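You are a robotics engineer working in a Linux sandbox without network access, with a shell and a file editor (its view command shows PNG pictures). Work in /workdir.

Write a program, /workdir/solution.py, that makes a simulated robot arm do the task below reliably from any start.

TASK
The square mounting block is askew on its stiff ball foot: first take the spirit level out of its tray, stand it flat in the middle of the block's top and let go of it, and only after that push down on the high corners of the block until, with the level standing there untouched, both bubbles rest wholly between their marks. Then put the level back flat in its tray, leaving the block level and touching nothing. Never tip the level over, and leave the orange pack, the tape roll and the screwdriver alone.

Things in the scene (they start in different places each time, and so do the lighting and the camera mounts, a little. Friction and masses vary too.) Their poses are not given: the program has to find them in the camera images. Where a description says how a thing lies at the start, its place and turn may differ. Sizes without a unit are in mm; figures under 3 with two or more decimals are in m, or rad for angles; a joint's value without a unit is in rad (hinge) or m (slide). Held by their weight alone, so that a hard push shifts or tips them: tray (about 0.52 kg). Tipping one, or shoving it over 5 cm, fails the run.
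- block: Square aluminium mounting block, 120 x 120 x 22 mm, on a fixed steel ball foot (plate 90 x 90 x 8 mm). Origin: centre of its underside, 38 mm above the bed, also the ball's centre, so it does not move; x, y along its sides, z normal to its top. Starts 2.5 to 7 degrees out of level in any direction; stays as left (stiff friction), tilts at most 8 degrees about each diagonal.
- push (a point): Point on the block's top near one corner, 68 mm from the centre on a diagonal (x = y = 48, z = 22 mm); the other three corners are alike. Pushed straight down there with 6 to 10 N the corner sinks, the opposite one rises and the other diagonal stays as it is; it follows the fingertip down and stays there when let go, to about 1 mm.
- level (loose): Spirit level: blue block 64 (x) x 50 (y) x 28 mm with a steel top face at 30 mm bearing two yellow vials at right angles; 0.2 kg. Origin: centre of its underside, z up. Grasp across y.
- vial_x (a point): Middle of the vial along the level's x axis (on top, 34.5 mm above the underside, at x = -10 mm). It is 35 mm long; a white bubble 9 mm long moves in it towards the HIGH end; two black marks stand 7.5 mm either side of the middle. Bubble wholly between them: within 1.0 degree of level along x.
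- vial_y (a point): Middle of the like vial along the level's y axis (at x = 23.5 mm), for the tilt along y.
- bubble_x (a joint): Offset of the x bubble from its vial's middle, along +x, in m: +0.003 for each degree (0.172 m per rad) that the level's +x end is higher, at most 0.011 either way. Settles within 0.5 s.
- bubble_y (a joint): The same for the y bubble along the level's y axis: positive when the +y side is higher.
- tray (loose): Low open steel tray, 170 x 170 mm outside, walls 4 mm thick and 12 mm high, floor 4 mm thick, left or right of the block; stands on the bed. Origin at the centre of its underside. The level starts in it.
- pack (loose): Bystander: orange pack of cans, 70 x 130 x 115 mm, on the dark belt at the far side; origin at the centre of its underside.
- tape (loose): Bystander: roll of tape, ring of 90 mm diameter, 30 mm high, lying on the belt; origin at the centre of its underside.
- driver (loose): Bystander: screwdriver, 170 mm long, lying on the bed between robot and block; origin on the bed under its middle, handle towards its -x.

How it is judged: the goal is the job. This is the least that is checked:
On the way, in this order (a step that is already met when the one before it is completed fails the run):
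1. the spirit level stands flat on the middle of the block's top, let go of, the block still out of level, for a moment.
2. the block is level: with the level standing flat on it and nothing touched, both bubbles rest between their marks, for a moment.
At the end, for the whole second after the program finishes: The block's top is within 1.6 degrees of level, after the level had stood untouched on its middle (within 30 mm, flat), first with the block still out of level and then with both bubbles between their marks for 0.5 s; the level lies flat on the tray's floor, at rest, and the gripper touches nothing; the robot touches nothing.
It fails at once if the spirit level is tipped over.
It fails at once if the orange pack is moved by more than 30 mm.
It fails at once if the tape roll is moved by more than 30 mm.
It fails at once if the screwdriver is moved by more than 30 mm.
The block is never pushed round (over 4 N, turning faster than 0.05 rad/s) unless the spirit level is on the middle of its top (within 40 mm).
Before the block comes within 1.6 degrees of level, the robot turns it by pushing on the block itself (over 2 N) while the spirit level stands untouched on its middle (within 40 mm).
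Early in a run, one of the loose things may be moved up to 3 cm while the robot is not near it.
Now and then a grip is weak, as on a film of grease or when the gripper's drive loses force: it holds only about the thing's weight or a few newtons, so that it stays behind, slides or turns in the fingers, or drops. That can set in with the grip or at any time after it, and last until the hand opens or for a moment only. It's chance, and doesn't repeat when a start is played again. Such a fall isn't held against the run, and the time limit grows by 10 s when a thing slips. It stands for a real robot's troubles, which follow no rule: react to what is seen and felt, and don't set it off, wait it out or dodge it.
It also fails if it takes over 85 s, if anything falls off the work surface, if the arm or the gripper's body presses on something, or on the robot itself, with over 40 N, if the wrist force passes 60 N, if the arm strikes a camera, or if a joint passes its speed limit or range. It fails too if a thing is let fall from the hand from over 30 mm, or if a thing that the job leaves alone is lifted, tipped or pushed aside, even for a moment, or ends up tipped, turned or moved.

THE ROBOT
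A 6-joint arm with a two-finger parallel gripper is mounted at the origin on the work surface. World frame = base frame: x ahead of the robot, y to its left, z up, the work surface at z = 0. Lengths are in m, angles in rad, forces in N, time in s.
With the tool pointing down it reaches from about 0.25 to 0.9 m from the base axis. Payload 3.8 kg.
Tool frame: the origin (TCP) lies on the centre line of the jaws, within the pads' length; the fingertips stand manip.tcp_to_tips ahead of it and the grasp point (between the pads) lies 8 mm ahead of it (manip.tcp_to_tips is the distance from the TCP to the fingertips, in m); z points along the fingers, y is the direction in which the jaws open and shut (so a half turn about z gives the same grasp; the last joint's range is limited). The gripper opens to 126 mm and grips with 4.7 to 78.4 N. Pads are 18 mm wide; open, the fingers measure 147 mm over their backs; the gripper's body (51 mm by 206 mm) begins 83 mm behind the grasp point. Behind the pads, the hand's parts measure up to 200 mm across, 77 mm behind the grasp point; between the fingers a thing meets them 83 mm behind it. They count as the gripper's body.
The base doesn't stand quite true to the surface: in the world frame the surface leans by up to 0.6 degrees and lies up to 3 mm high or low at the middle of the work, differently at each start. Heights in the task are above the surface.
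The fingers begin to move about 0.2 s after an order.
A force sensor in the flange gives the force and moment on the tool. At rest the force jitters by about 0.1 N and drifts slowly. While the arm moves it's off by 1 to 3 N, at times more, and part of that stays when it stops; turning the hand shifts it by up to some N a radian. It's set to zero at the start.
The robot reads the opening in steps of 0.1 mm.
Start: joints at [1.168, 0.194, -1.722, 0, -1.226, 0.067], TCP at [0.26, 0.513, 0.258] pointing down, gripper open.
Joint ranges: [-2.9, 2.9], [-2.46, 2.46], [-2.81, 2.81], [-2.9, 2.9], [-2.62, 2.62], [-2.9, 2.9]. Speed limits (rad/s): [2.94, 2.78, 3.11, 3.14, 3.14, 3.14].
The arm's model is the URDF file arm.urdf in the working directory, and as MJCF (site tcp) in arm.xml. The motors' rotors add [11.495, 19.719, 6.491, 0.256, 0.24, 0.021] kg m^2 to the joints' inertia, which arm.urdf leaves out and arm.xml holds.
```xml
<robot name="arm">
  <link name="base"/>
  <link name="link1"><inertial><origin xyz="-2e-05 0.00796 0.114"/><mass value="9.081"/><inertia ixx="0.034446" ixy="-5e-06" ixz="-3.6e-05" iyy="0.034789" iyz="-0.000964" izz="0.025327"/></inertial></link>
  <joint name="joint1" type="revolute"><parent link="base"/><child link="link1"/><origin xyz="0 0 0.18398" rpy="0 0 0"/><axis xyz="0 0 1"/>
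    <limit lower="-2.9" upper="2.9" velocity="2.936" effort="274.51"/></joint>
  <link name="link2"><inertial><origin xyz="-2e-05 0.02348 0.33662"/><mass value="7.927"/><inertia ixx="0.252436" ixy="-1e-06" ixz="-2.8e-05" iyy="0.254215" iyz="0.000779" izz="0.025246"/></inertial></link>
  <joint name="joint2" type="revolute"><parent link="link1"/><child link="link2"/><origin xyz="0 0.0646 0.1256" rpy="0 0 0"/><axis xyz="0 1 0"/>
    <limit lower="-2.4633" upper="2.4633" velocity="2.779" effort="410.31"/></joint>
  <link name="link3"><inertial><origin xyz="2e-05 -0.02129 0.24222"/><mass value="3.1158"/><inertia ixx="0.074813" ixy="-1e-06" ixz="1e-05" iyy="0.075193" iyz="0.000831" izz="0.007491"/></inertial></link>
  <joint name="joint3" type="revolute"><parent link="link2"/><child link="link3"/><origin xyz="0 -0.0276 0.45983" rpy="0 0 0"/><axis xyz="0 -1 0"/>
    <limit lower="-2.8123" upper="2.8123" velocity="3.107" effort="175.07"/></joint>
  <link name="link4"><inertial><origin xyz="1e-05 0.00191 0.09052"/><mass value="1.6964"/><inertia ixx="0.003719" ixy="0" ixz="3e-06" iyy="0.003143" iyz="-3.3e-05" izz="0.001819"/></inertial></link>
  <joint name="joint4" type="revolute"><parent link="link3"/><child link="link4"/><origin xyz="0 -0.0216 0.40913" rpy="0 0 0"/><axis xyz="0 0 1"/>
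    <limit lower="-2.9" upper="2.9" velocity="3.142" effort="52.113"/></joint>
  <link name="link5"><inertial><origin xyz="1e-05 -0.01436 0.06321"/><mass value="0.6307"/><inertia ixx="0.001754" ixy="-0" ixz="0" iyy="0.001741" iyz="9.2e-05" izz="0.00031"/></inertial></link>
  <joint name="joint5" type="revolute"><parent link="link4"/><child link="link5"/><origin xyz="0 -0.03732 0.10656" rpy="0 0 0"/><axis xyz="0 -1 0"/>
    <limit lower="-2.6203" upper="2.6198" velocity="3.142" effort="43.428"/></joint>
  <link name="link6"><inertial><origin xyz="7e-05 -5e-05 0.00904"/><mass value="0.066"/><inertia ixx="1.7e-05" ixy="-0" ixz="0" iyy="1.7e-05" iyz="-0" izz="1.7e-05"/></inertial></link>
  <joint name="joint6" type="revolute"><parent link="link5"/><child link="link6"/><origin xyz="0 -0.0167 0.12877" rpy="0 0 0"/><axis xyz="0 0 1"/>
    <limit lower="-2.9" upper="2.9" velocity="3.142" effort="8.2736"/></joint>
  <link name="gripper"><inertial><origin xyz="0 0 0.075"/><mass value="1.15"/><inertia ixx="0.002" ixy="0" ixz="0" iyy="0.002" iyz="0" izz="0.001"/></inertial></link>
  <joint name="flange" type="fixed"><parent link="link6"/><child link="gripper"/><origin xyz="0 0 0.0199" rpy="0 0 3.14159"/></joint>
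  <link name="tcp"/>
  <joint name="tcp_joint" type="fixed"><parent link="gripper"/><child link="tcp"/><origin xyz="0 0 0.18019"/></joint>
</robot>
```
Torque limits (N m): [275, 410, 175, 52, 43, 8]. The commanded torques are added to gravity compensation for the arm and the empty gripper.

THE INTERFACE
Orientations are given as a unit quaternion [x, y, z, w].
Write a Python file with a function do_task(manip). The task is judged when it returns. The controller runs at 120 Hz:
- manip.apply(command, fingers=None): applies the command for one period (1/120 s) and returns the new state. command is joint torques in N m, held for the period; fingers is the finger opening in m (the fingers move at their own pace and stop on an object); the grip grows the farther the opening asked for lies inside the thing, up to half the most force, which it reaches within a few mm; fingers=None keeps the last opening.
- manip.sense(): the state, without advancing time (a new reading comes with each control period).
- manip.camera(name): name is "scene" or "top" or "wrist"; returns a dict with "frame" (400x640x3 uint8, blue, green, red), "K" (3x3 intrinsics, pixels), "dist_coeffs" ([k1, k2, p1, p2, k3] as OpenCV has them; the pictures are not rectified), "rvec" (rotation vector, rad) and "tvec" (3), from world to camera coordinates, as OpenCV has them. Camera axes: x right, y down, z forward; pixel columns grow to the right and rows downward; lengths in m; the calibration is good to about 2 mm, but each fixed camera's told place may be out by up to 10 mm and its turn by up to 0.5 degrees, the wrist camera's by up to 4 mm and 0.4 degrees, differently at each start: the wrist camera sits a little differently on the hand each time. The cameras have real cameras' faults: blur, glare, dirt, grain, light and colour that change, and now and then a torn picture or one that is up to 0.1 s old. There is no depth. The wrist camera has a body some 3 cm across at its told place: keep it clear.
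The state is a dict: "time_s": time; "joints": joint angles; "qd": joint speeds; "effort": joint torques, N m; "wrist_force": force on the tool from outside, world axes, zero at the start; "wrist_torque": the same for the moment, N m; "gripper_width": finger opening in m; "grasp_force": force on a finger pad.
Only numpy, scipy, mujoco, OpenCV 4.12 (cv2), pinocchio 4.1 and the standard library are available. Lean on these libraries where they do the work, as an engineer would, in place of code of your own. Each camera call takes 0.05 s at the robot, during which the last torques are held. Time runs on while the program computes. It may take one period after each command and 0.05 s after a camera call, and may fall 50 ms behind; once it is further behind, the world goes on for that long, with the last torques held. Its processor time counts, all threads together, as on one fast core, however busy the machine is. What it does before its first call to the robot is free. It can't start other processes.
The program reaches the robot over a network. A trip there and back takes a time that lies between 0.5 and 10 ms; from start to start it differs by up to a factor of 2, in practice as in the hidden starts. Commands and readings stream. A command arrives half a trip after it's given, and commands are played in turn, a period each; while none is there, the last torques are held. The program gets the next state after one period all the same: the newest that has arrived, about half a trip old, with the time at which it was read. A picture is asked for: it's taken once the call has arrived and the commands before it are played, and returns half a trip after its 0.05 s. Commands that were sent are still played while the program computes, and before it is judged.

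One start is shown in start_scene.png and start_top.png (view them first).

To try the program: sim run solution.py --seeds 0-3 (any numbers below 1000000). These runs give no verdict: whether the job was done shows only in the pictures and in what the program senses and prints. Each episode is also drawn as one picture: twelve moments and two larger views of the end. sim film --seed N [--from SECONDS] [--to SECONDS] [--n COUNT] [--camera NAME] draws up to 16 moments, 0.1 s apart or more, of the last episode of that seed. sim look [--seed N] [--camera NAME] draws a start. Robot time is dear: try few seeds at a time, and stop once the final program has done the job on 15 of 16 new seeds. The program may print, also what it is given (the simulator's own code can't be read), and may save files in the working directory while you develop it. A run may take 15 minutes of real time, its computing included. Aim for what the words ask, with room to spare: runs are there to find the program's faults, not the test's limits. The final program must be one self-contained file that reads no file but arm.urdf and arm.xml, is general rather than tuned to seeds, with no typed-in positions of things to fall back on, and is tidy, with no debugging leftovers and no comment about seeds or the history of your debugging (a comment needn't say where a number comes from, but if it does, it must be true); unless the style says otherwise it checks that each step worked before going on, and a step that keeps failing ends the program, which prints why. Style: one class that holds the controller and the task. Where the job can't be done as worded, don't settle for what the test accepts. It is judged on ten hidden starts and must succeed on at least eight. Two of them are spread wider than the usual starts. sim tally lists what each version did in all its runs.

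View /workdir/start_scene.png

View /workdir/start_top.png

```bash
cd /workdir; ls -la; cat arm.xml; sim --help; nproc; python3 --version
```

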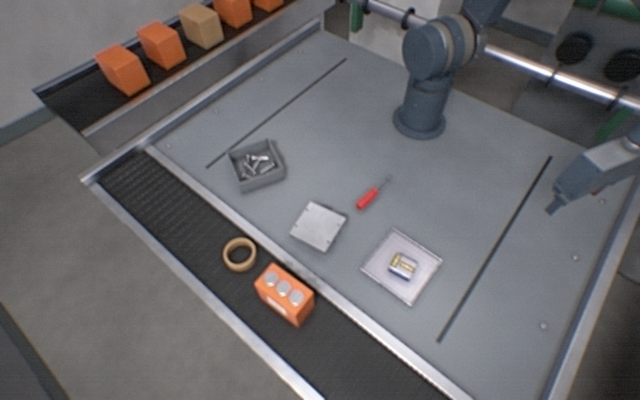

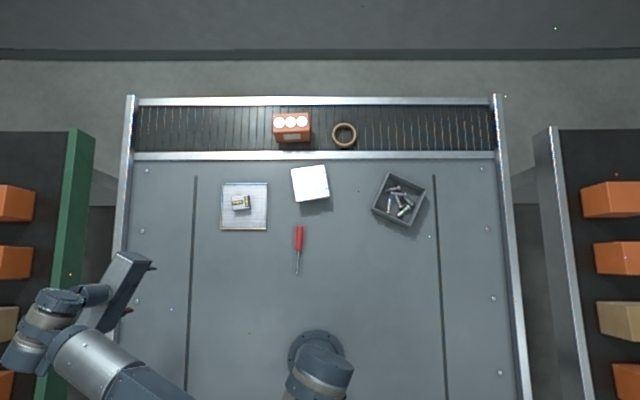

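```text
total 612
drwxr-xr-x  3 agent agent   4096 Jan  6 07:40 .
drwxr-xr-x 23 root  root    4096 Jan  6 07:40 ..
-rw-r--r--  1 agent agent   3054 Jan  1  1970 arm.urdf
-rw-r--r--  1 agent agent   2088 Jan  1  1970 arm.xml
drwxr-xr-x  2 agent agent   4096 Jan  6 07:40 pics
-rw-r--r--  1 agent agent 335693 Jan  1  1970 start_scene.png
-rw-r--r--  1 agent agent 268130 Jan  1  1970 start_top.png
<mujoco model="arm">
  <compiler angle="radian" eulerseq="XYZ"/>
  <worldbody>
    <body name="link1" pos="0 0 0.18398" euler="0 0 0">
      <joint name="joint1" axis="0 0 1" range="-2.9 2.9" armature="11.5"/>
      <inertial pos="-2e-05 0.00796 0.114" mass="9.081" fullinertia="0.034446 0.034789 0.025327 -5e-06 -3.6e-05 -0.000964"/>
      <body name="link2" pos="0 0.0646 0.1256" euler="0 0 0">
        <joint name="joint2" axis="0 1 0" range="-2.4633 2.4633" armature="19.7"/>
        <inertial pos="-2e-05 0.02348 0.33662" mass="7.927" fullinertia="0.252436 0.254215 0.025246 -1e-06 -2.8e-05 0.000779"/>
        <body name="link3" pos="0 -0.0276 0.45983" euler="0 0 0">
          <joint name="joint3" axis="0 -1 0" range="-2.8123 2.8123" armature="6.49"/>
          <inertial pos="2e-05 -0.02129 0.24222" mass="3.1158" fullinertia="0.074813 0.075193 0.007491 -1e-06 1e-05 0.000831"/>
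          <body name="link4" pos="0 -0.0216 0.40913" euler="0 0 0">
            <joint name="joint4" axis="0 0 1" range="-2.9 2.9" armature="0.256"/>
            <inertial pos="1e-05 0.00191 0.09052" mass="1.6964" fullinertia="0.003719 0.003143 0.001819 0 3e-06 -3.3e-05"/>
            <body name="link5" pos="0 -0.03732 0.10656" euler="0 0 0">
              <joint name="joint5" axis="0 -1 0" range="-2.6203 2.6198" armature="0.24"/>
              <inertial pos="1e-05 -0.01436 0.06321" mass="0.6307" fullinertia="0.001754 0.001741 0.00031 -0 0 9.2e-05"/>
              <body name="link6" pos="0 -0.0167 0.12877" euler="0 0 0">
                <joint name="joint6" axis="0 0 1" range="-2.9 2.9" armature="0.0208"/>
                <inertial pos="7e-05 -5e-05 0.00904" mass="0.066" fullinertia="1.7e-05 1.7e-05 1.7e-05 -0 0 -0"/>
                <body name="gripper" pos="0 0 0.0199" euler="0 0 3.14159">
                  <inertial pos="0 0 0.075" mass="1.15" diaginertia="0.002 0.002 0.001"/>
                  <site name="tcp" pos="0 0 0.18019"/>
                </body>
              </body>
            </body>
          </body>
        </body>
      </body>
    </body>
  </worldbody>
</mujoco>usage: sim [-h] {run,look,film,tally} ...

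positional arguments:
  {run,look,film,tally}

options:
  -h, --help            show this help message and exit
4
Python 3.13.15
```

```bash
cd /workdir; sim run --help; sim look --help; sim film --help; sim tally --help; ls pics; for s in 0 1 2 3 4 5; do sim look --seed $s --camera top; done; sim look --seed 0 --camera wrist; python3 -c "import matplotlib" 
```

```text
usage: sim run [-h] [--seeds SEEDS] [--film] program

positional arguments:
  program

options:
  -h, --help     show this help message and exit
  --seeds SEEDS
  --film
usage: sim look [-h] [--seed SEED] [--camera CAMERA]

options:
  -h, --help       show this help message and exit
  --seed SEED
  --camera CAMERA
usage: sim film [-h] [--seed SEED] [--from START] [--to STOP] [--n N]
                [--camera CAMERA]

options:
  -h, --help       show this help message and exit
  --seed SEED
  --from START
  --to STOP
  --n N
  --camera CAMERA
usage: sim tally [-h] [program]

positional arguments:
  program

options:
  -h, --help  show this help message and exit
picture: /workdir/pics/look_1.png
picture: /workdir/pics/look_2.png
picture: /workdir/pics/look_3.png
picture: /workdir/pics/look_4.png
picture: /workdir/pics/look_5.png
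picture: /workdir/pics/look_6.png
picture: /workdir/pics/look_7.png
Traceback (most recent call last):
  File "<string>", line 1, in <module>
    import matplotlib
ModuleNotFoundError: No module named 'matplotlib'
```

```bash
cd /workdir; python3 -c "
import cv2,numpy as np
im=[cv2.imread(f'pics/look_{i}.png') for i in range(1,8)]
print([i.shape for i in im])
cv2.imwrite('m.png',np.vstack([np.hstack(im[i:i+2]) for i in (0,2,4)]))"
```

View /workdir/m.png

View /workdir/pics/look_7.png

```text
[(400, 640, 3), (400, 640, 3), (400, 640, 3), (400, 640, 3), (400, 640, 3), (400, 640, 3), (400, 640, 3)]
```

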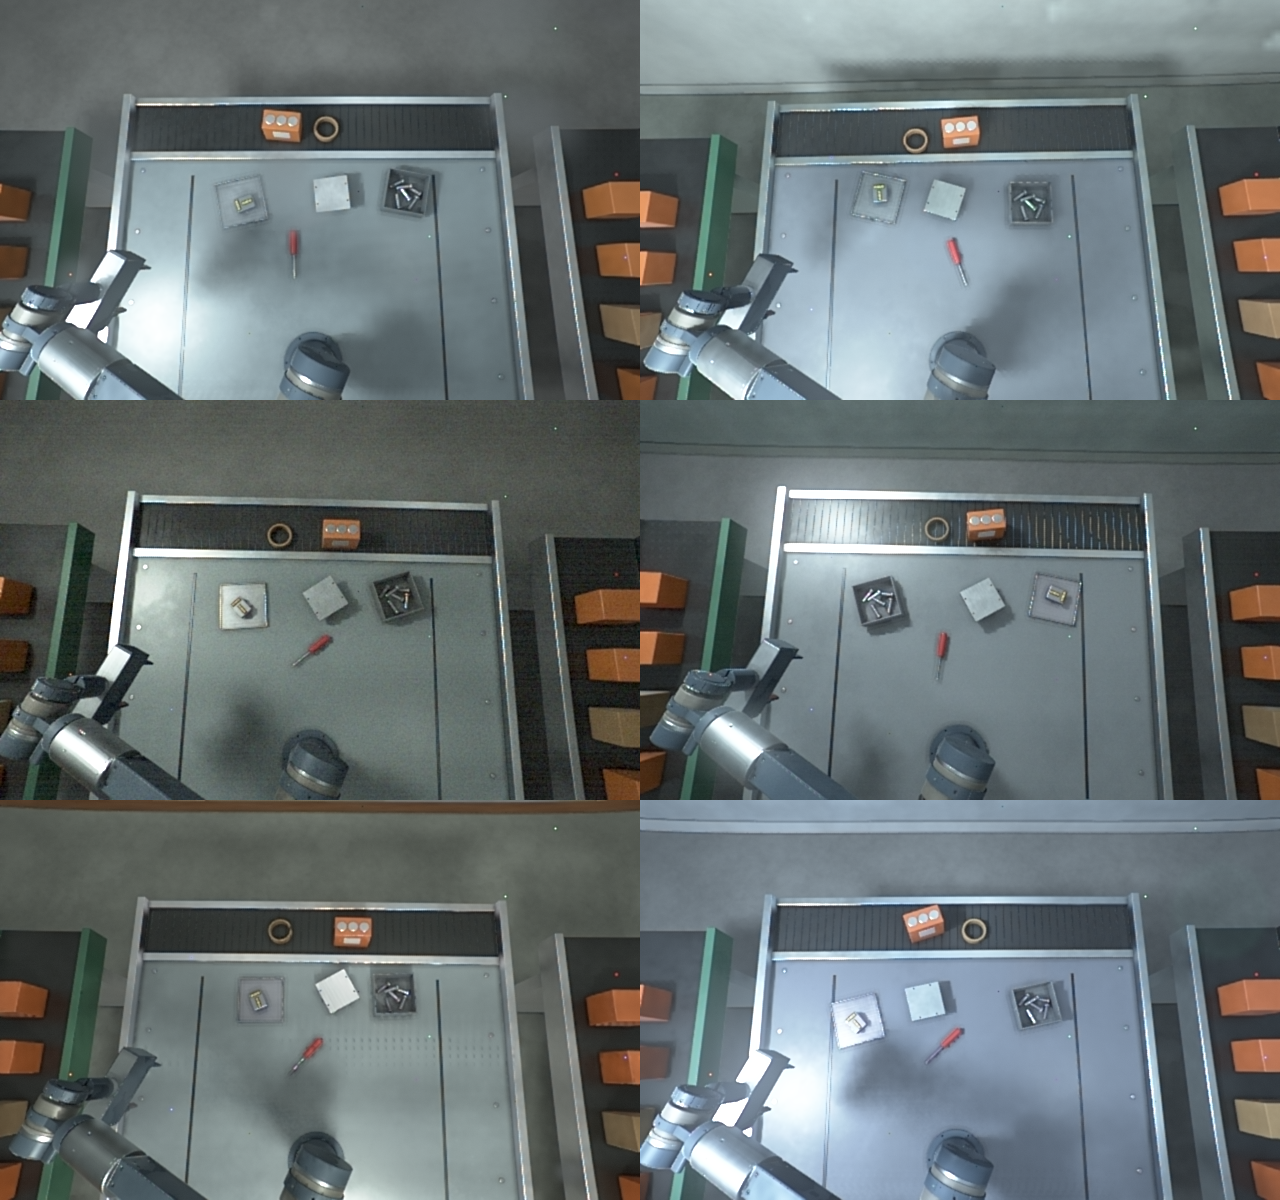

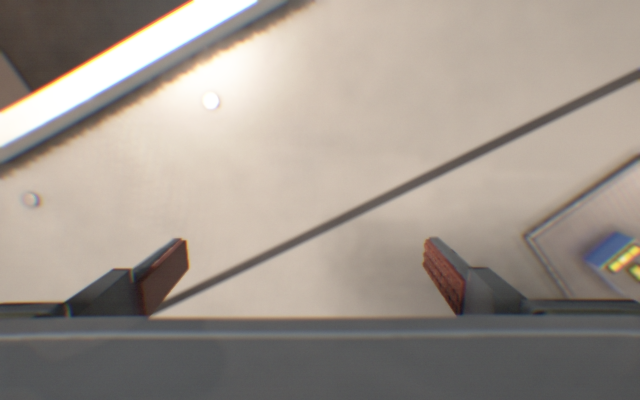

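```bash
cd /workdir; mkdir -p d; cat > probe0.py <<'E'
import numpy as np, cv2, mujoco, os, time
np.set_printoptions(precision=4,suppress=True)
def do_task(manip):
    m=mujoco.MjModel.from_xml_path('arm.xml'); d=mujoco.MjData(m)
    print(manip.tcp_to_tips,[a for a in dir(manip) if not a.startswith('_')], os.getcwd())
    s=manip.sense(); print(s)
    d.qpos[:]=s['joints']; mujoco.mj_forward(m,d)
    p=d.site_xpos[0].copy();R=d.site_xmat[0].reshape(3,3).copy();print(p,R)
    for n in ['wrist','top','scene']:
        c=manip.camera(n); Rc=cv2.Rodrigues(np.array(c['rvec'],float))[0]; C=-Rc.T@np.array(c['tvec']).ravel()
        print(n,c.keys(),c['K'],c['dist_coeffs'],C,Rc.T, manip.sense()['time_s'])
        if n=='wrist': print('in tool',R.T@(C-p),R.T@Rc.T)
    for i in range(8): s=manip.apply(np.zeros(6)); print(s['time_s'],s['joints'],s['qd'],s['wrist_force'],s['effort'])
E
sim run probe0.py --seeds 0
```

```text
seed 0: ran (1.52 s)
  peaks (forces smoothed over 0.04 s; joint_speed as a share of its limit): {'wrist_N': 0.06, 'joint_speed': 0.0}
  printed:
    0.019 ['PlanningError', 'apply', 'camera', 'sense', 'tcp_to_tips'] /workdir
    {'time_s': 0.0, 'joints': array([ 1.1682,  0.1942, -1.7238,  0.0001, -1.2257,  0.0672]), 'qd': array([ 0.0007, -0.0004, -0.0015, -0.0006, -0.0012, -0.    ]), 'effort': array([  0.0008, -34.3842,  23.3613,  -0.9453,  -0.032 ,   0.0243]), 'wrist_force': array([0., 0., 0.]), 'wrist_torque': array([-0.0001, -0.0009,  0.0005]), 'grasp_force': 0.0, 'gripper_width': 0.12614}
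    [0.26   0.512  0.2564] [[ 0.4527  0.8917 -0.0009]
     [ 0.8917 -0.4527 -0.0019]
     [-0.0021  0.0001 -1.    ]]
    wrist dict_keys(['frame', 'K', 'dist_coeffs', 'rvec', 'tvec']) [[355.5111   0.     319.5   ]
     [  0.     355.3    199.5   ]
     [  0.       0.       1.    ]] [-0.0584  0.055   0.      0.      0.    ] [0.3004 0.5717 0.4147] [[ 0.8923 -0.4378 -0.1098]
     [-0.4514 -0.8658 -0.2159]
     [-0.0005  0.2422 -0.9702]] 0.05
    in tool [ 0.0712  0.009  -0.1584] [[ 0.0015 -0.9707 -0.2401]
     [ 1.      0.0016 -0.0002]
     [ 0.0006 -0.2401  0.9707]]
    top dict_keys(['frame', 'K', 'dist_coeffs', 'rvec', 'tvec']) [[366.4778   0.     319.5   ]
     [  0.     366.4778 199.5   ]
     [  0.       0.       1.    ]] [-0.05  0.06  0.    0.    0.  ] [ 0.322  -0.028   1.3309] [[-0.0101 -0.9828  0.1845]
     [-0.9999  0.0108  0.0026]
     [-0.0046 -0.1845 -0.9828]] 0.1
    scene dict_keys(['frame', 'K', 'dist_coeffs', 'rvec', 'tvec']) [[352.4333   0.     319.5   ]
     [  0.     352.4333 199.5   ]
     [  0.       0.       1.    ]] [-0.05  0.06  0.    0.    0.  ] [0.9662 0.3481 0.9765] [[-0.6584  0.6375 -0.4002]
     [ 0.7525  0.5679 -0.3334]
     [ 0.0148 -0.5207 -0.8536]] 0.15
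    0.1583 [ 1.1682  0.1942 -1.7238  0.0001 -1.2257  0.0672] [ 0.0007  0.0001  0.0002  0.001  -0.     -0.0014] [-0.2003  0.0991 -0.2829] [ -0.0457 -34.6527  23.4754  -0.8886   0.0071   0.0196]
    0.1667 [ 1.1682  0.1942 -1.7238  0.0001 -1.2257  0.0672] [-0.001  -0.0008  0.0008 -0.0001 -0.0006  0.0014] [ 0.2102 -0.0283 -0.0032] [ -0.0454 -34.5408  23.5339  -0.8873   0.0272   0.0512]
    0.175 [ 1.1682  0.1942 -1.7238  0.0001 -1.2257  0.0672] [ 0.0001  0.001   0.0005 -0.0003 -0.0013  0.0004] [ 0.068   0.0873 -0.0288] [  0.0603 -34.6062  23.4797  -0.9541   0.0094  -0.0101]
    0.1833 [ 1.1682  0.1942 -1.7238  0.0001 -1.2257  0.0672] [-0.0006 -0.0016  0.0001  0.0009 -0.0004  0.0008] [ 0.1446  0.159  -0.0339] [ -0.0509 -34.6089  23.3226  -0.8582  -0.0926   0.0545]
    0.1917 [ 1.1682  0.1942 -1.7238  0.0001 -1.2257  0.0672] [ 0.0006 -0.0005 -0.0005 -0.0012 -0.0005 -0.0001] [ 0.148   0.0017 -0.0074] [ -0.0144 -34.7434  23.5491  -0.8145  -0.0468  -0.0673]
    0.2 [ 1.1682  0.1942 -1.7238  0.0001 -1.2257  0.0672] [ 0.0002 -0.0011 -0.0002 -0.0004 -0.0002 -0.0008] [-0.36   -0.1493 -0.3869] [ -0.0158 -34.5853  23.5715  -0.8047   0.026   -0.0257]
    0.2083 [ 1.1682  0.1942 -1.7238  0.0001 -1.2257  0.0672] [ 0.0004 -0.0011  0.0009 -0.0001 -0.0001  0.0006] [-0.0018 -0.0336  0.0647] [  0.0434 -34.6612  23.5739  -0.8994  -0.008    0.0963]
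    0.2167 [ 1.1682  0.1942 -1.7238  0.0001 -1.2257  0.0672] [-0.0001 -0.0007  0.0012 -0.0006 -0.0001  0.    ] [-0.0523  0.0383 -0.0679] [ -0.0254 -34.6348  23.5212  -0.8046  -0.0692  -0.0039]
seed 0 drawn, picture: /workdir/pics/film_1_0.png
1 run
```

```bash
cd /workdir; cat > probe1.py <<'E'
import numpy as np, cv2, mujoco, pickle
from scipy.spatial.transform import Rotation as Rot
DT=1/120
def down(yaw): 
    c,s=np.cos(yaw),np.sin(yaw); return np.array([[c,s,0],[s,-c,0],[0,0,-1.]])
class A:
    def __init__(s,manip):
        s.m=mujoco.MjModel.from_xml_path('arm.xml'); s.m.opt.gravity[:]=0; s.d=mujoco.MjData(s.m); s.manip=manip
        s.s=manip.sense(); s.q=s.s['joints'].copy(); s.I=np.zeros(6); s.log=[]; s.pics=[]; s.f=None
    def fk(s,q):
        s.d.qpos[:]=q; mujoco.mj_kinematics(s.m,s.d); mujoco.mj_comPos(s.m,s.d)
        return s.d.site_xpos[0].copy(), s.d.site_xmat[0].reshape(3,3).copy()
    def ik(s,p,R,q,n=30):
        q=q.copy(); J=np.zeros((6,6))
        for i in range(n):
            pc,Rc=s.fk(q); e=np.r_[p-pc,Rot.from_matrix(R@Rc.T).as_rotvec()]
            if abs(e).max()<1e-6: break
            mujoco.mj_jacSite(s.m,s.d,J[:3],J[3:],0); dq=np.linalg.solve(J,e); q+=dq*min(1,.3/abs(dq).max())
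        return q
    def step(s,q,qd,qdd):
        st=s.s; d=s.d
        d.qpos[:]=st['joints']; d.qvel[:]=qd; mujoco.mj_forward(s.m,d); M=np.zeros((6,6)); mujoco.mj_fullM(s.m,M,d.qM) if hasattr(d,'qM') else mujoco.mj_fullM(s.m,d,M)
        e=q-qd*DT-st['joints']; w=20
        s.I+=np.diag(M)*w*w*4*e*DT
        tau=M@(qdd+w*w*e+1.7*w*(qd-st['qd']))+d.qfrc_bias+s.I
        s.s=s.manip.apply(tau,s.f); s.q=q
        s.log.append(np.r_[st['time_s'],q,qd,qdd,st['joints'],st['qd'],tau,M@qdd+d.qfrc_bias,st['wrist_force'],st['gripper_width'],st['grasp_force']])
    def move(s,p,R,T):
        q0=s.q.copy(); q1=s.ik(np.array(p),R,q0); n=int(T/DT)
        for i in range(1,n+1):
            u=i/n; s.step(q0+(q1-q0)*(10*u**3-15*u**4+6*u**5),(q1-q0)*30*(u*(1-u))**2/T,(q1-q0)*60*(u-3*u*u+2*u**3)/T/T)
        s.hold(.3)
    def hold(s,T):
        for i in range(int(T/DT)): s.step(s.q,np.zeros(6),np.zeros(6))
    def pic(s,n):
        c=s.manip.camera(n); c['name']=n; s.s=s.manip.sense(); c['q']=s.s['joints']; c['w']=s.s['gripper_width']; s.pics.append(c); return c
def do_task(manip):
    a=A(manip)
    for i in range(2):
        c=a.pic('top'); a.pic('scene')
    key=int(abs(c['tvec'][0])*1e6)
    print(key)
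    if MOVE:
        a.move([.52,.25,.2],down(0),1.5); a.pic('wrist')
        a.move([.52,0,.2],down(0),1.0); a.pic('wrist')
        a.f=0.0
        a.move([.52,-.25,.2],down(0),1.0); a.pic('wrist');a.pic('scene')
        a.move([.56,0,.16],down(-1.5),1.5); a.pic('wrist')
    pickle.dump((a.pics,np.array(a.log)),open(f'd/p{int(MOVE)}_{key}.pk','wb'))
MOVE=True
E
python3 -c "
import mujoco;print(mujoco.__version__, mujoco.mj_fullM.__doc__)"
sed 's/^MOVE=True/MOVE=False/' probe1.py > probe1s.py
python3 - <<'E'
import mujoco
m=mujoco.MjModel.from_xml_path('/workdir/arm.xml');d=mujoco.MjData(m);print(hasattr(d,'qM'))
E
```

```text
3.10.0 mj_fullM(m: mujoco._structs.MjModel, d: mujoco._structs.MjData, dst: typing.Annotated[numpy.typing.NDArray[numpy.float64], "[m, n]", "flags.writeable", "flags.c_contiguous"]) -> None

Convert sparse inertia matrix into full (i.e. dense) matrix.

True
```

```bash
cd /workdir; sed -i "s/mujoco.mj_fullM(s.m,M,d.qM) if hasattr(d,'qM') else //" probe1.py probe1s.py; sim run probe1.py --seeds 0-1; sim run probe1s.py --seeds 2-15 | grep -A1 printed | grep -v -e printed -e '--' | xargs; ls d
```

```text
seed 0: ran (7.96 s)
  peaks (forces smoothed over 0.04 s; joint_speed as a share of its limit): {'wrist_N': 1.89, 'joint_speed': 0.83}
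  printed:
    18682
seed 1: ran (7.96 s)
  peaks (forces smoothed over 0.04 s; joint_speed as a share of its limit): {'wrist_N': 1.89, 'joint_speed': 0.83}
  printed:
    7791
seed 0 drawn, picture: /workdir/pics/film_3_0.png
seed 1 drawn, picture: /workdir/pics/film_3_1.png
2 run
30432 13885 8452 11418 35697 16845 46865 830 38573 1401 19090 1167 29525 4976
p0_11418.pk
p0_1167.pk
p0_13885.pk
p0_1401.pk
p0_16845.pk
p0_19090.pk
p0_29525.pk
p0_30432.pk
p0_35697.pk
p0_38573.pk
p0_46865.pk
p0_4976.pk
p0_830.pk
p0_8452.pk
p1_18682.pk
p1_7791.pk
```

```bash
cd /workdir; cat > v.py <<'E'
import pickle,cv2,numpy as np
np.set_printoptions(precision=4,suppress=True,linewidth=160)
rows=[]
for k in ['18682','7791']:
    P,L=pickle.load(open(f'd/p1_{k}.pk','rb'))
    w=[p['frame'] for p in P if p['name']=='wrist']
    rows+= [np.hstack(w[:2]),np.hstack(w[2:])]
    t,q,qd,qdd,qm,qdm,tau,ff=L[:,0],*[L[:,1+6*i:7+6*i] for i in range(7)]
    print('maxerr',abs(q-qd/120-qm).max(0))
    for j in range(6):
        m=abs(qd[:,j])>0.03
        if m.sum()>10:
            A=np.c_[np.sign(qd[m,j]),qd[m,j],ff[m,j],np.ones(m.sum())]
            x=np.linalg.lstsq(A,(tau-ff)[m,j],rcond=None)[0]; print(j,x,np.std(A@x-(tau-ff)[m,j]))
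    for i in (215,371,527,len(L)-1): print(t[i],(q-qm)[i]*1e3,tau[i],L[i,-5:])
    print(np.c_[t,L[:,-2:]][372:520:8].T)
cv2.imwrite('m.png',np.vstack(rows))
E
python3 v.py
```

View /workdir/m.png

```text
maxerr [0.0042 0.0046 0.005  0.0001 0.0277 0.0919]
0 [16.3965 24.0601 -0.023  -0.0568] 0.8203256491078419
1 [28.5464 26.2686  0.1033 -0.1802] 2.7869207840473207
2 [10.668   7.1141  0.0422  0.164 ] 0.7979410888764404
4 [  1.1228   7.3133 -11.7554   0.0583] 0.9935952501805101
5 [ 0.3959  0.4407 -1.2354 -0.016 ] 0.17421420390495992
2.0 [ 2.0557 -0.1562  0.1426 -0.0738 -0.6781 -8.9759] [-3.0948 25.8256 -9.5447  0.0859  2.6656  0.4114] [ 6.0092 -5.1966 -0.121   0.1261  0.    ]
3.35 [ 2.8217  0.6061  0.7233 -0.0804 -0.7557 18.662 ] [ -1.2697 -21.7803  -7.8721   0.0655   2.6364  -0.3465] [ 6.3318 -4.9375 -0.0031  0.1261  0.    ]
4.7 [ 2.8223 -0.6044 -0.9349 -0.0769 -0.4122 17.105 ] [-0.5831 22.4549  7.0577  0.0375 -2.7785 -0.3589] [ 5.6838 -4.8429  0.0473  0.0004  0.    ]
6.6 [ -1.4781  -0.0466   0.2049  -0.0599  -0.497  -38.7963] [ 6.8917 26.4984 -9.7145 -0.3098  2.6995  0.0584] [  1.0438 -15.0209  -0.108    0.0004   0.    ]
[[3.4083 3.475  3.5417 3.6083 3.675  3.7417 3.8083 3.875  3.9417 4.0083 4.075  4.1417 4.2083 4.275  4.3417 4.4083 4.475  4.5417 4.6083]
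 [0.1261 0.1261 0.1261 0.1261 0.1186 0.1054 0.0909 0.0759 0.0609 0.0459 0.0309 0.016  0.0043 0.0011 0.0004 0.0004 0.0004 0.0004 0.0004]
 [0.     0.     0.     0.     0.     0.     0.     0.     0.     0.     0.     0.     0.     0.     0.     0.     0.     0.     0.    ]]
maxerr [0.0041 0.0045 0.005  0.0001 0.0277 0.0919]
0 [16.3717 24.1068 -0.0229 -0.0546] 0.8219121434203586
1 [28.5205 26.195   0.1018 -0.1638] 2.837711005592953
2 [10.6811  7.0943  0.0413  0.1673] 0.798415176471447
4 [  1.1262   7.293  -11.8438   0.0468] 0.9975844389247241
5 [ 0.3961  0.4407 -1.2343 -0.016 ] 0.17416068699143986
2.0 [ 2.056  -0.1481  0.1484 -0.0724 -0.6794 -9.0024] [-3.9595 25.7672 -9.6019  0.0577  2.6743  0.4115] [-5.4186 -0.3338 -0.0333  0.1261  0.    ]
3.35 [ 2.8406  0.6105  0.7108 -0.0739 -0.7837 18.6587] [ -0.8758 -20.7389  -8.3098   0.0676   2.6316  -0.3453] [-5.1025 -0.4234  0.3105  0.1261  0.    ]
4.7 [ 2.8374 -0.6019 -0.9165 -0.068  -0.4202 17.1231] [-0.6042 22.1295  7.1151  0.0564 -2.7761 -0.3591] [-5.4462 -0.5425 -0.0962  0.0004  0.    ]
6.6 [ -1.4349  -0.0073   0.1965  -0.0654  -0.5291 -38.7931] [ 7.894  27.2185 -9.6324 -0.291   2.7024  0.0574] [-7.8077  6.5311 -0.1472  0.0004  0.    ]
[[3.4083 3.475  3.5417 3.6083 3.675  3.7417 3.8083 3.875  3.9417 4.0083 4.075  4.1417 4.2083 4.275  4.3417 4.4083 4.475  4.5417 4.6083]
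 [0.1261 0.1261 0.1261 0.1261 0.1186 0.1054 0.0909 0.0759 0.0609 0.0459 0.0309 0.016  0.0043 0.0011 0.0004 0.0004 0.0004 0.0004 0.0004]
 [0.     0.     0.     0.     0.     0.     0.     0.     0.     0.     0.     0.     0.     0.     0.     0.     0.     0.     0.    ]]
```

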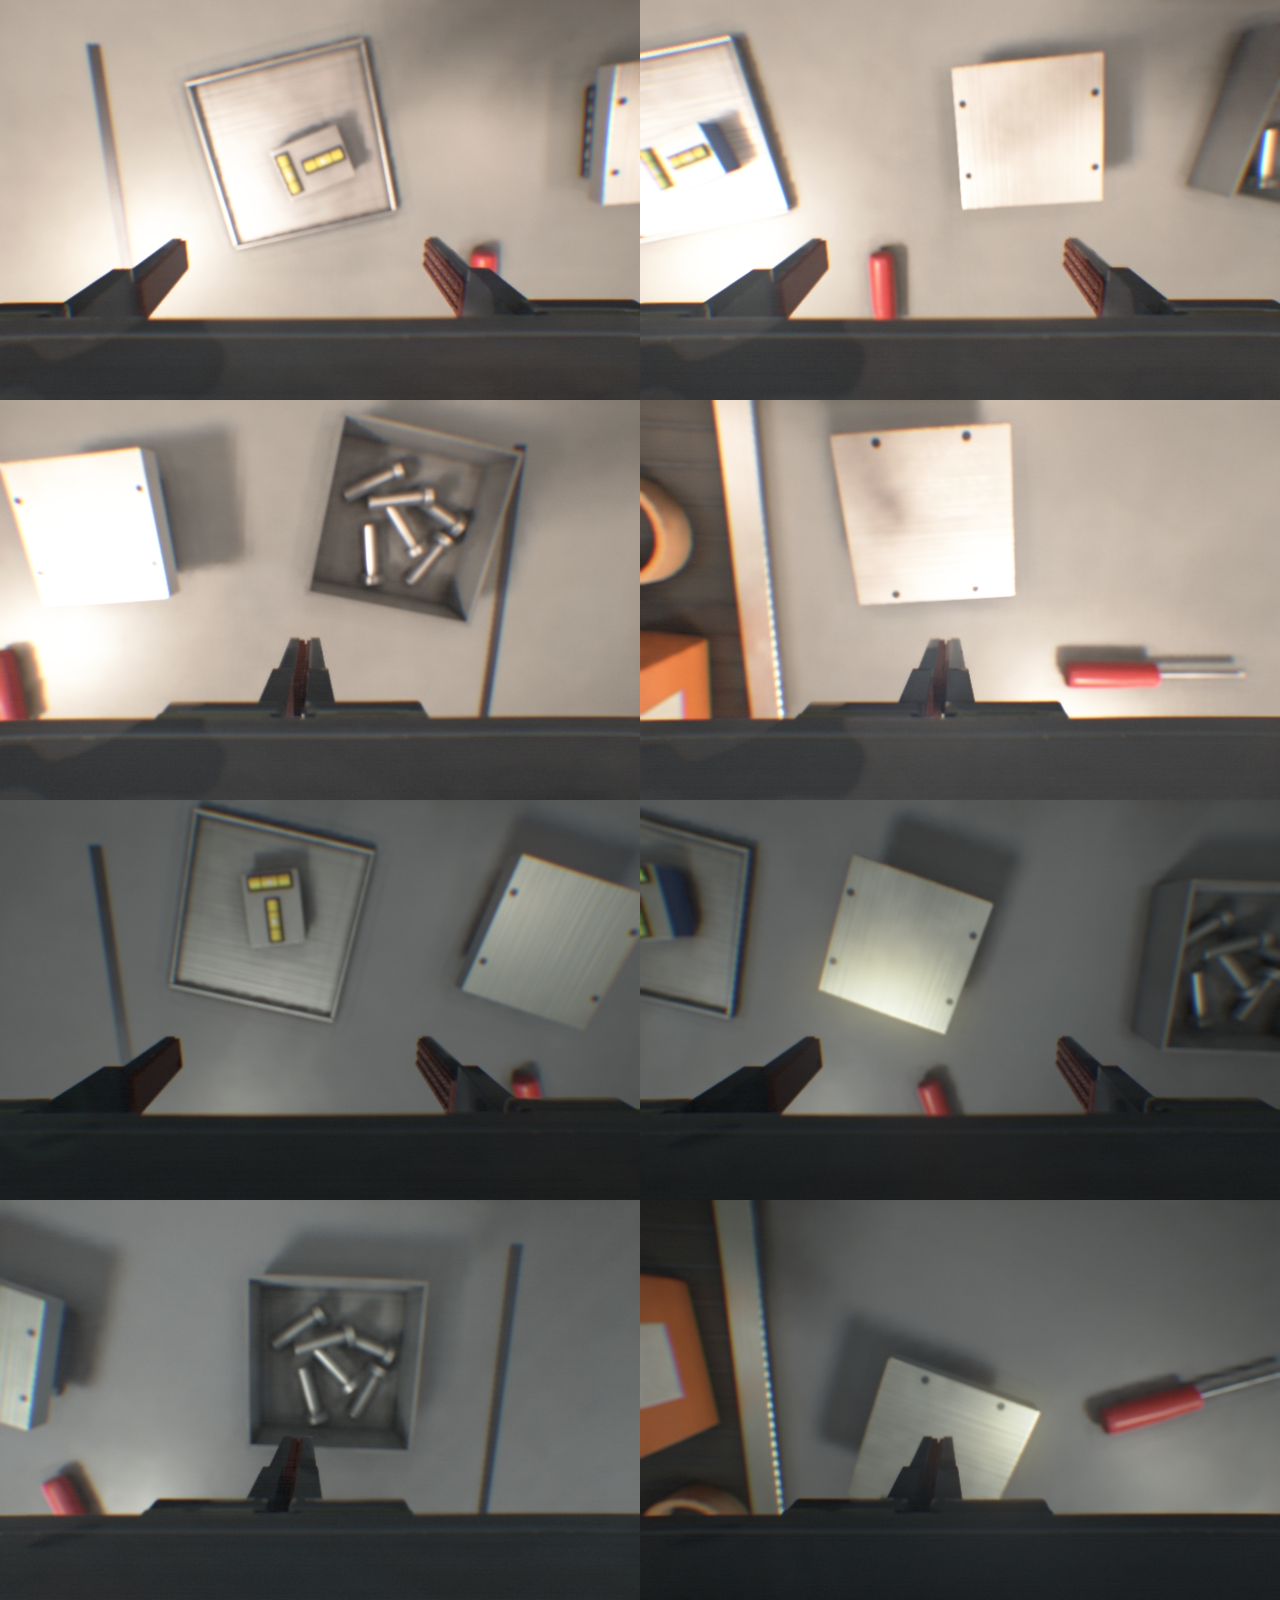

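```bash
cd /workdir; cat > plot.py <<'E'
import cv2,numpy as np
def plot(series,W=640,H=260,title='',dots=False):
    im=np.full((H,W,3),255,np.uint8)
    xs=np.concatenate([s[0] for s in series]);ys=np.concatenate([s[1] for s in series])
    x0,x1,y0,y1=xs.min(),xs.max()+1e-9,ys.min(),ys.max()+1e-9
    f=lambda x,y:np.c_[50+(x-x0)/(x1-x0)*(W-60),H-20-(y-y0)/(y1-y0)*(H-40)].astype(np.int32)
    for v in np.linspace(y0,y1,5):
        p=f(np.array([x0,x1]),np.array([v,v])); cv2.line(im,tuple(p[0]),tuple(p[1]),(220,)*3); cv2.putText(im,'%.3g'%v,(0,p[0,1]),0,.35,(0,0,0))
    for v in np.linspace(x0,x1,7):
        p=f(np.array([v,v]),np.array([y0,y1])); cv2.line(im,tuple(p[0]),tuple(p[1]),(220,)*3); cv2.putText(im,'%.4g'%v,(p[0,0]-15,H-5),0,.35,(0,0,0))
    for s,c in zip(series,[(200,0,0),(0,0,220),(0,150,0),(0,140,200),(150,0,150),(0,0,0)]):
        if dots:
            for p in f(*s): cv2.circle(im,tuple(p),1,c)
        else: cv2.polylines(im,[f(*s)],False,c)
    cv2.putText(im,title,(60,12),0,.45,(0,0,0)); return im
E
cat > v.py <<'E'
import pickle,cv2,numpy as np,mujoco
from plot import plot
from scipy.signal import savgol_filter as sg
P,L=pickle.load(open(f'd/p1_18682.pk','rb'))
t,q,qd,qdd,qm,qdm,tau,ff=L[:,0],*[L[:,1+6*i:7+6*i] for i in range(7)]
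m=mujoco.MjModel.from_xml_path('arm.xml'); m.opt.gravity[:]=0; d=mujoco.MjData(m)
a=sg(qdm,7,2,deriv=1,delta=1/120,axis=0);F=[]
for i in range(len(t)):
    d.qpos[:]=qm[i];d.qvel[:]=qdm[i];d.qacc[:]=a[i];mujoco.mj_inverse(m,d);F.append(tau[max(i-1,0)]-d.qfrc_inverse)
F=np.array(F);rows=[]
for j in (0,1,2,4,5):
    rows.append(np.hstack([plot([(qdm[:,j],F[:,j])],title=f'fric {j}',dots=True),plot([(t,qd[:,j]),(t,qdm[:,j])],title='vel')]))
    k=abs(qdm[:,j])>.03
    print(j,np.linalg.lstsq(np.c_[np.sign(qdm[k,j]),qdm[k,j]],F[k,j],rcond=None)[0])
rows.append(np.hstack([plot([(t,L[:,-5+i]) for i in range(3)]),plot([(t,L[:,-3])])]))
cv2.imwrite('m.png',np.vstack(rows))
E
python3 v.py
```

View /workdir/m.png

```text
0 [15.92333477 24.37322085]
1 [27.60179417 29.01045901]
2 [10.25434743  8.89462772]
4 [2.7883206  1.10502447]
5 [0.52534579 0.33470992]
```

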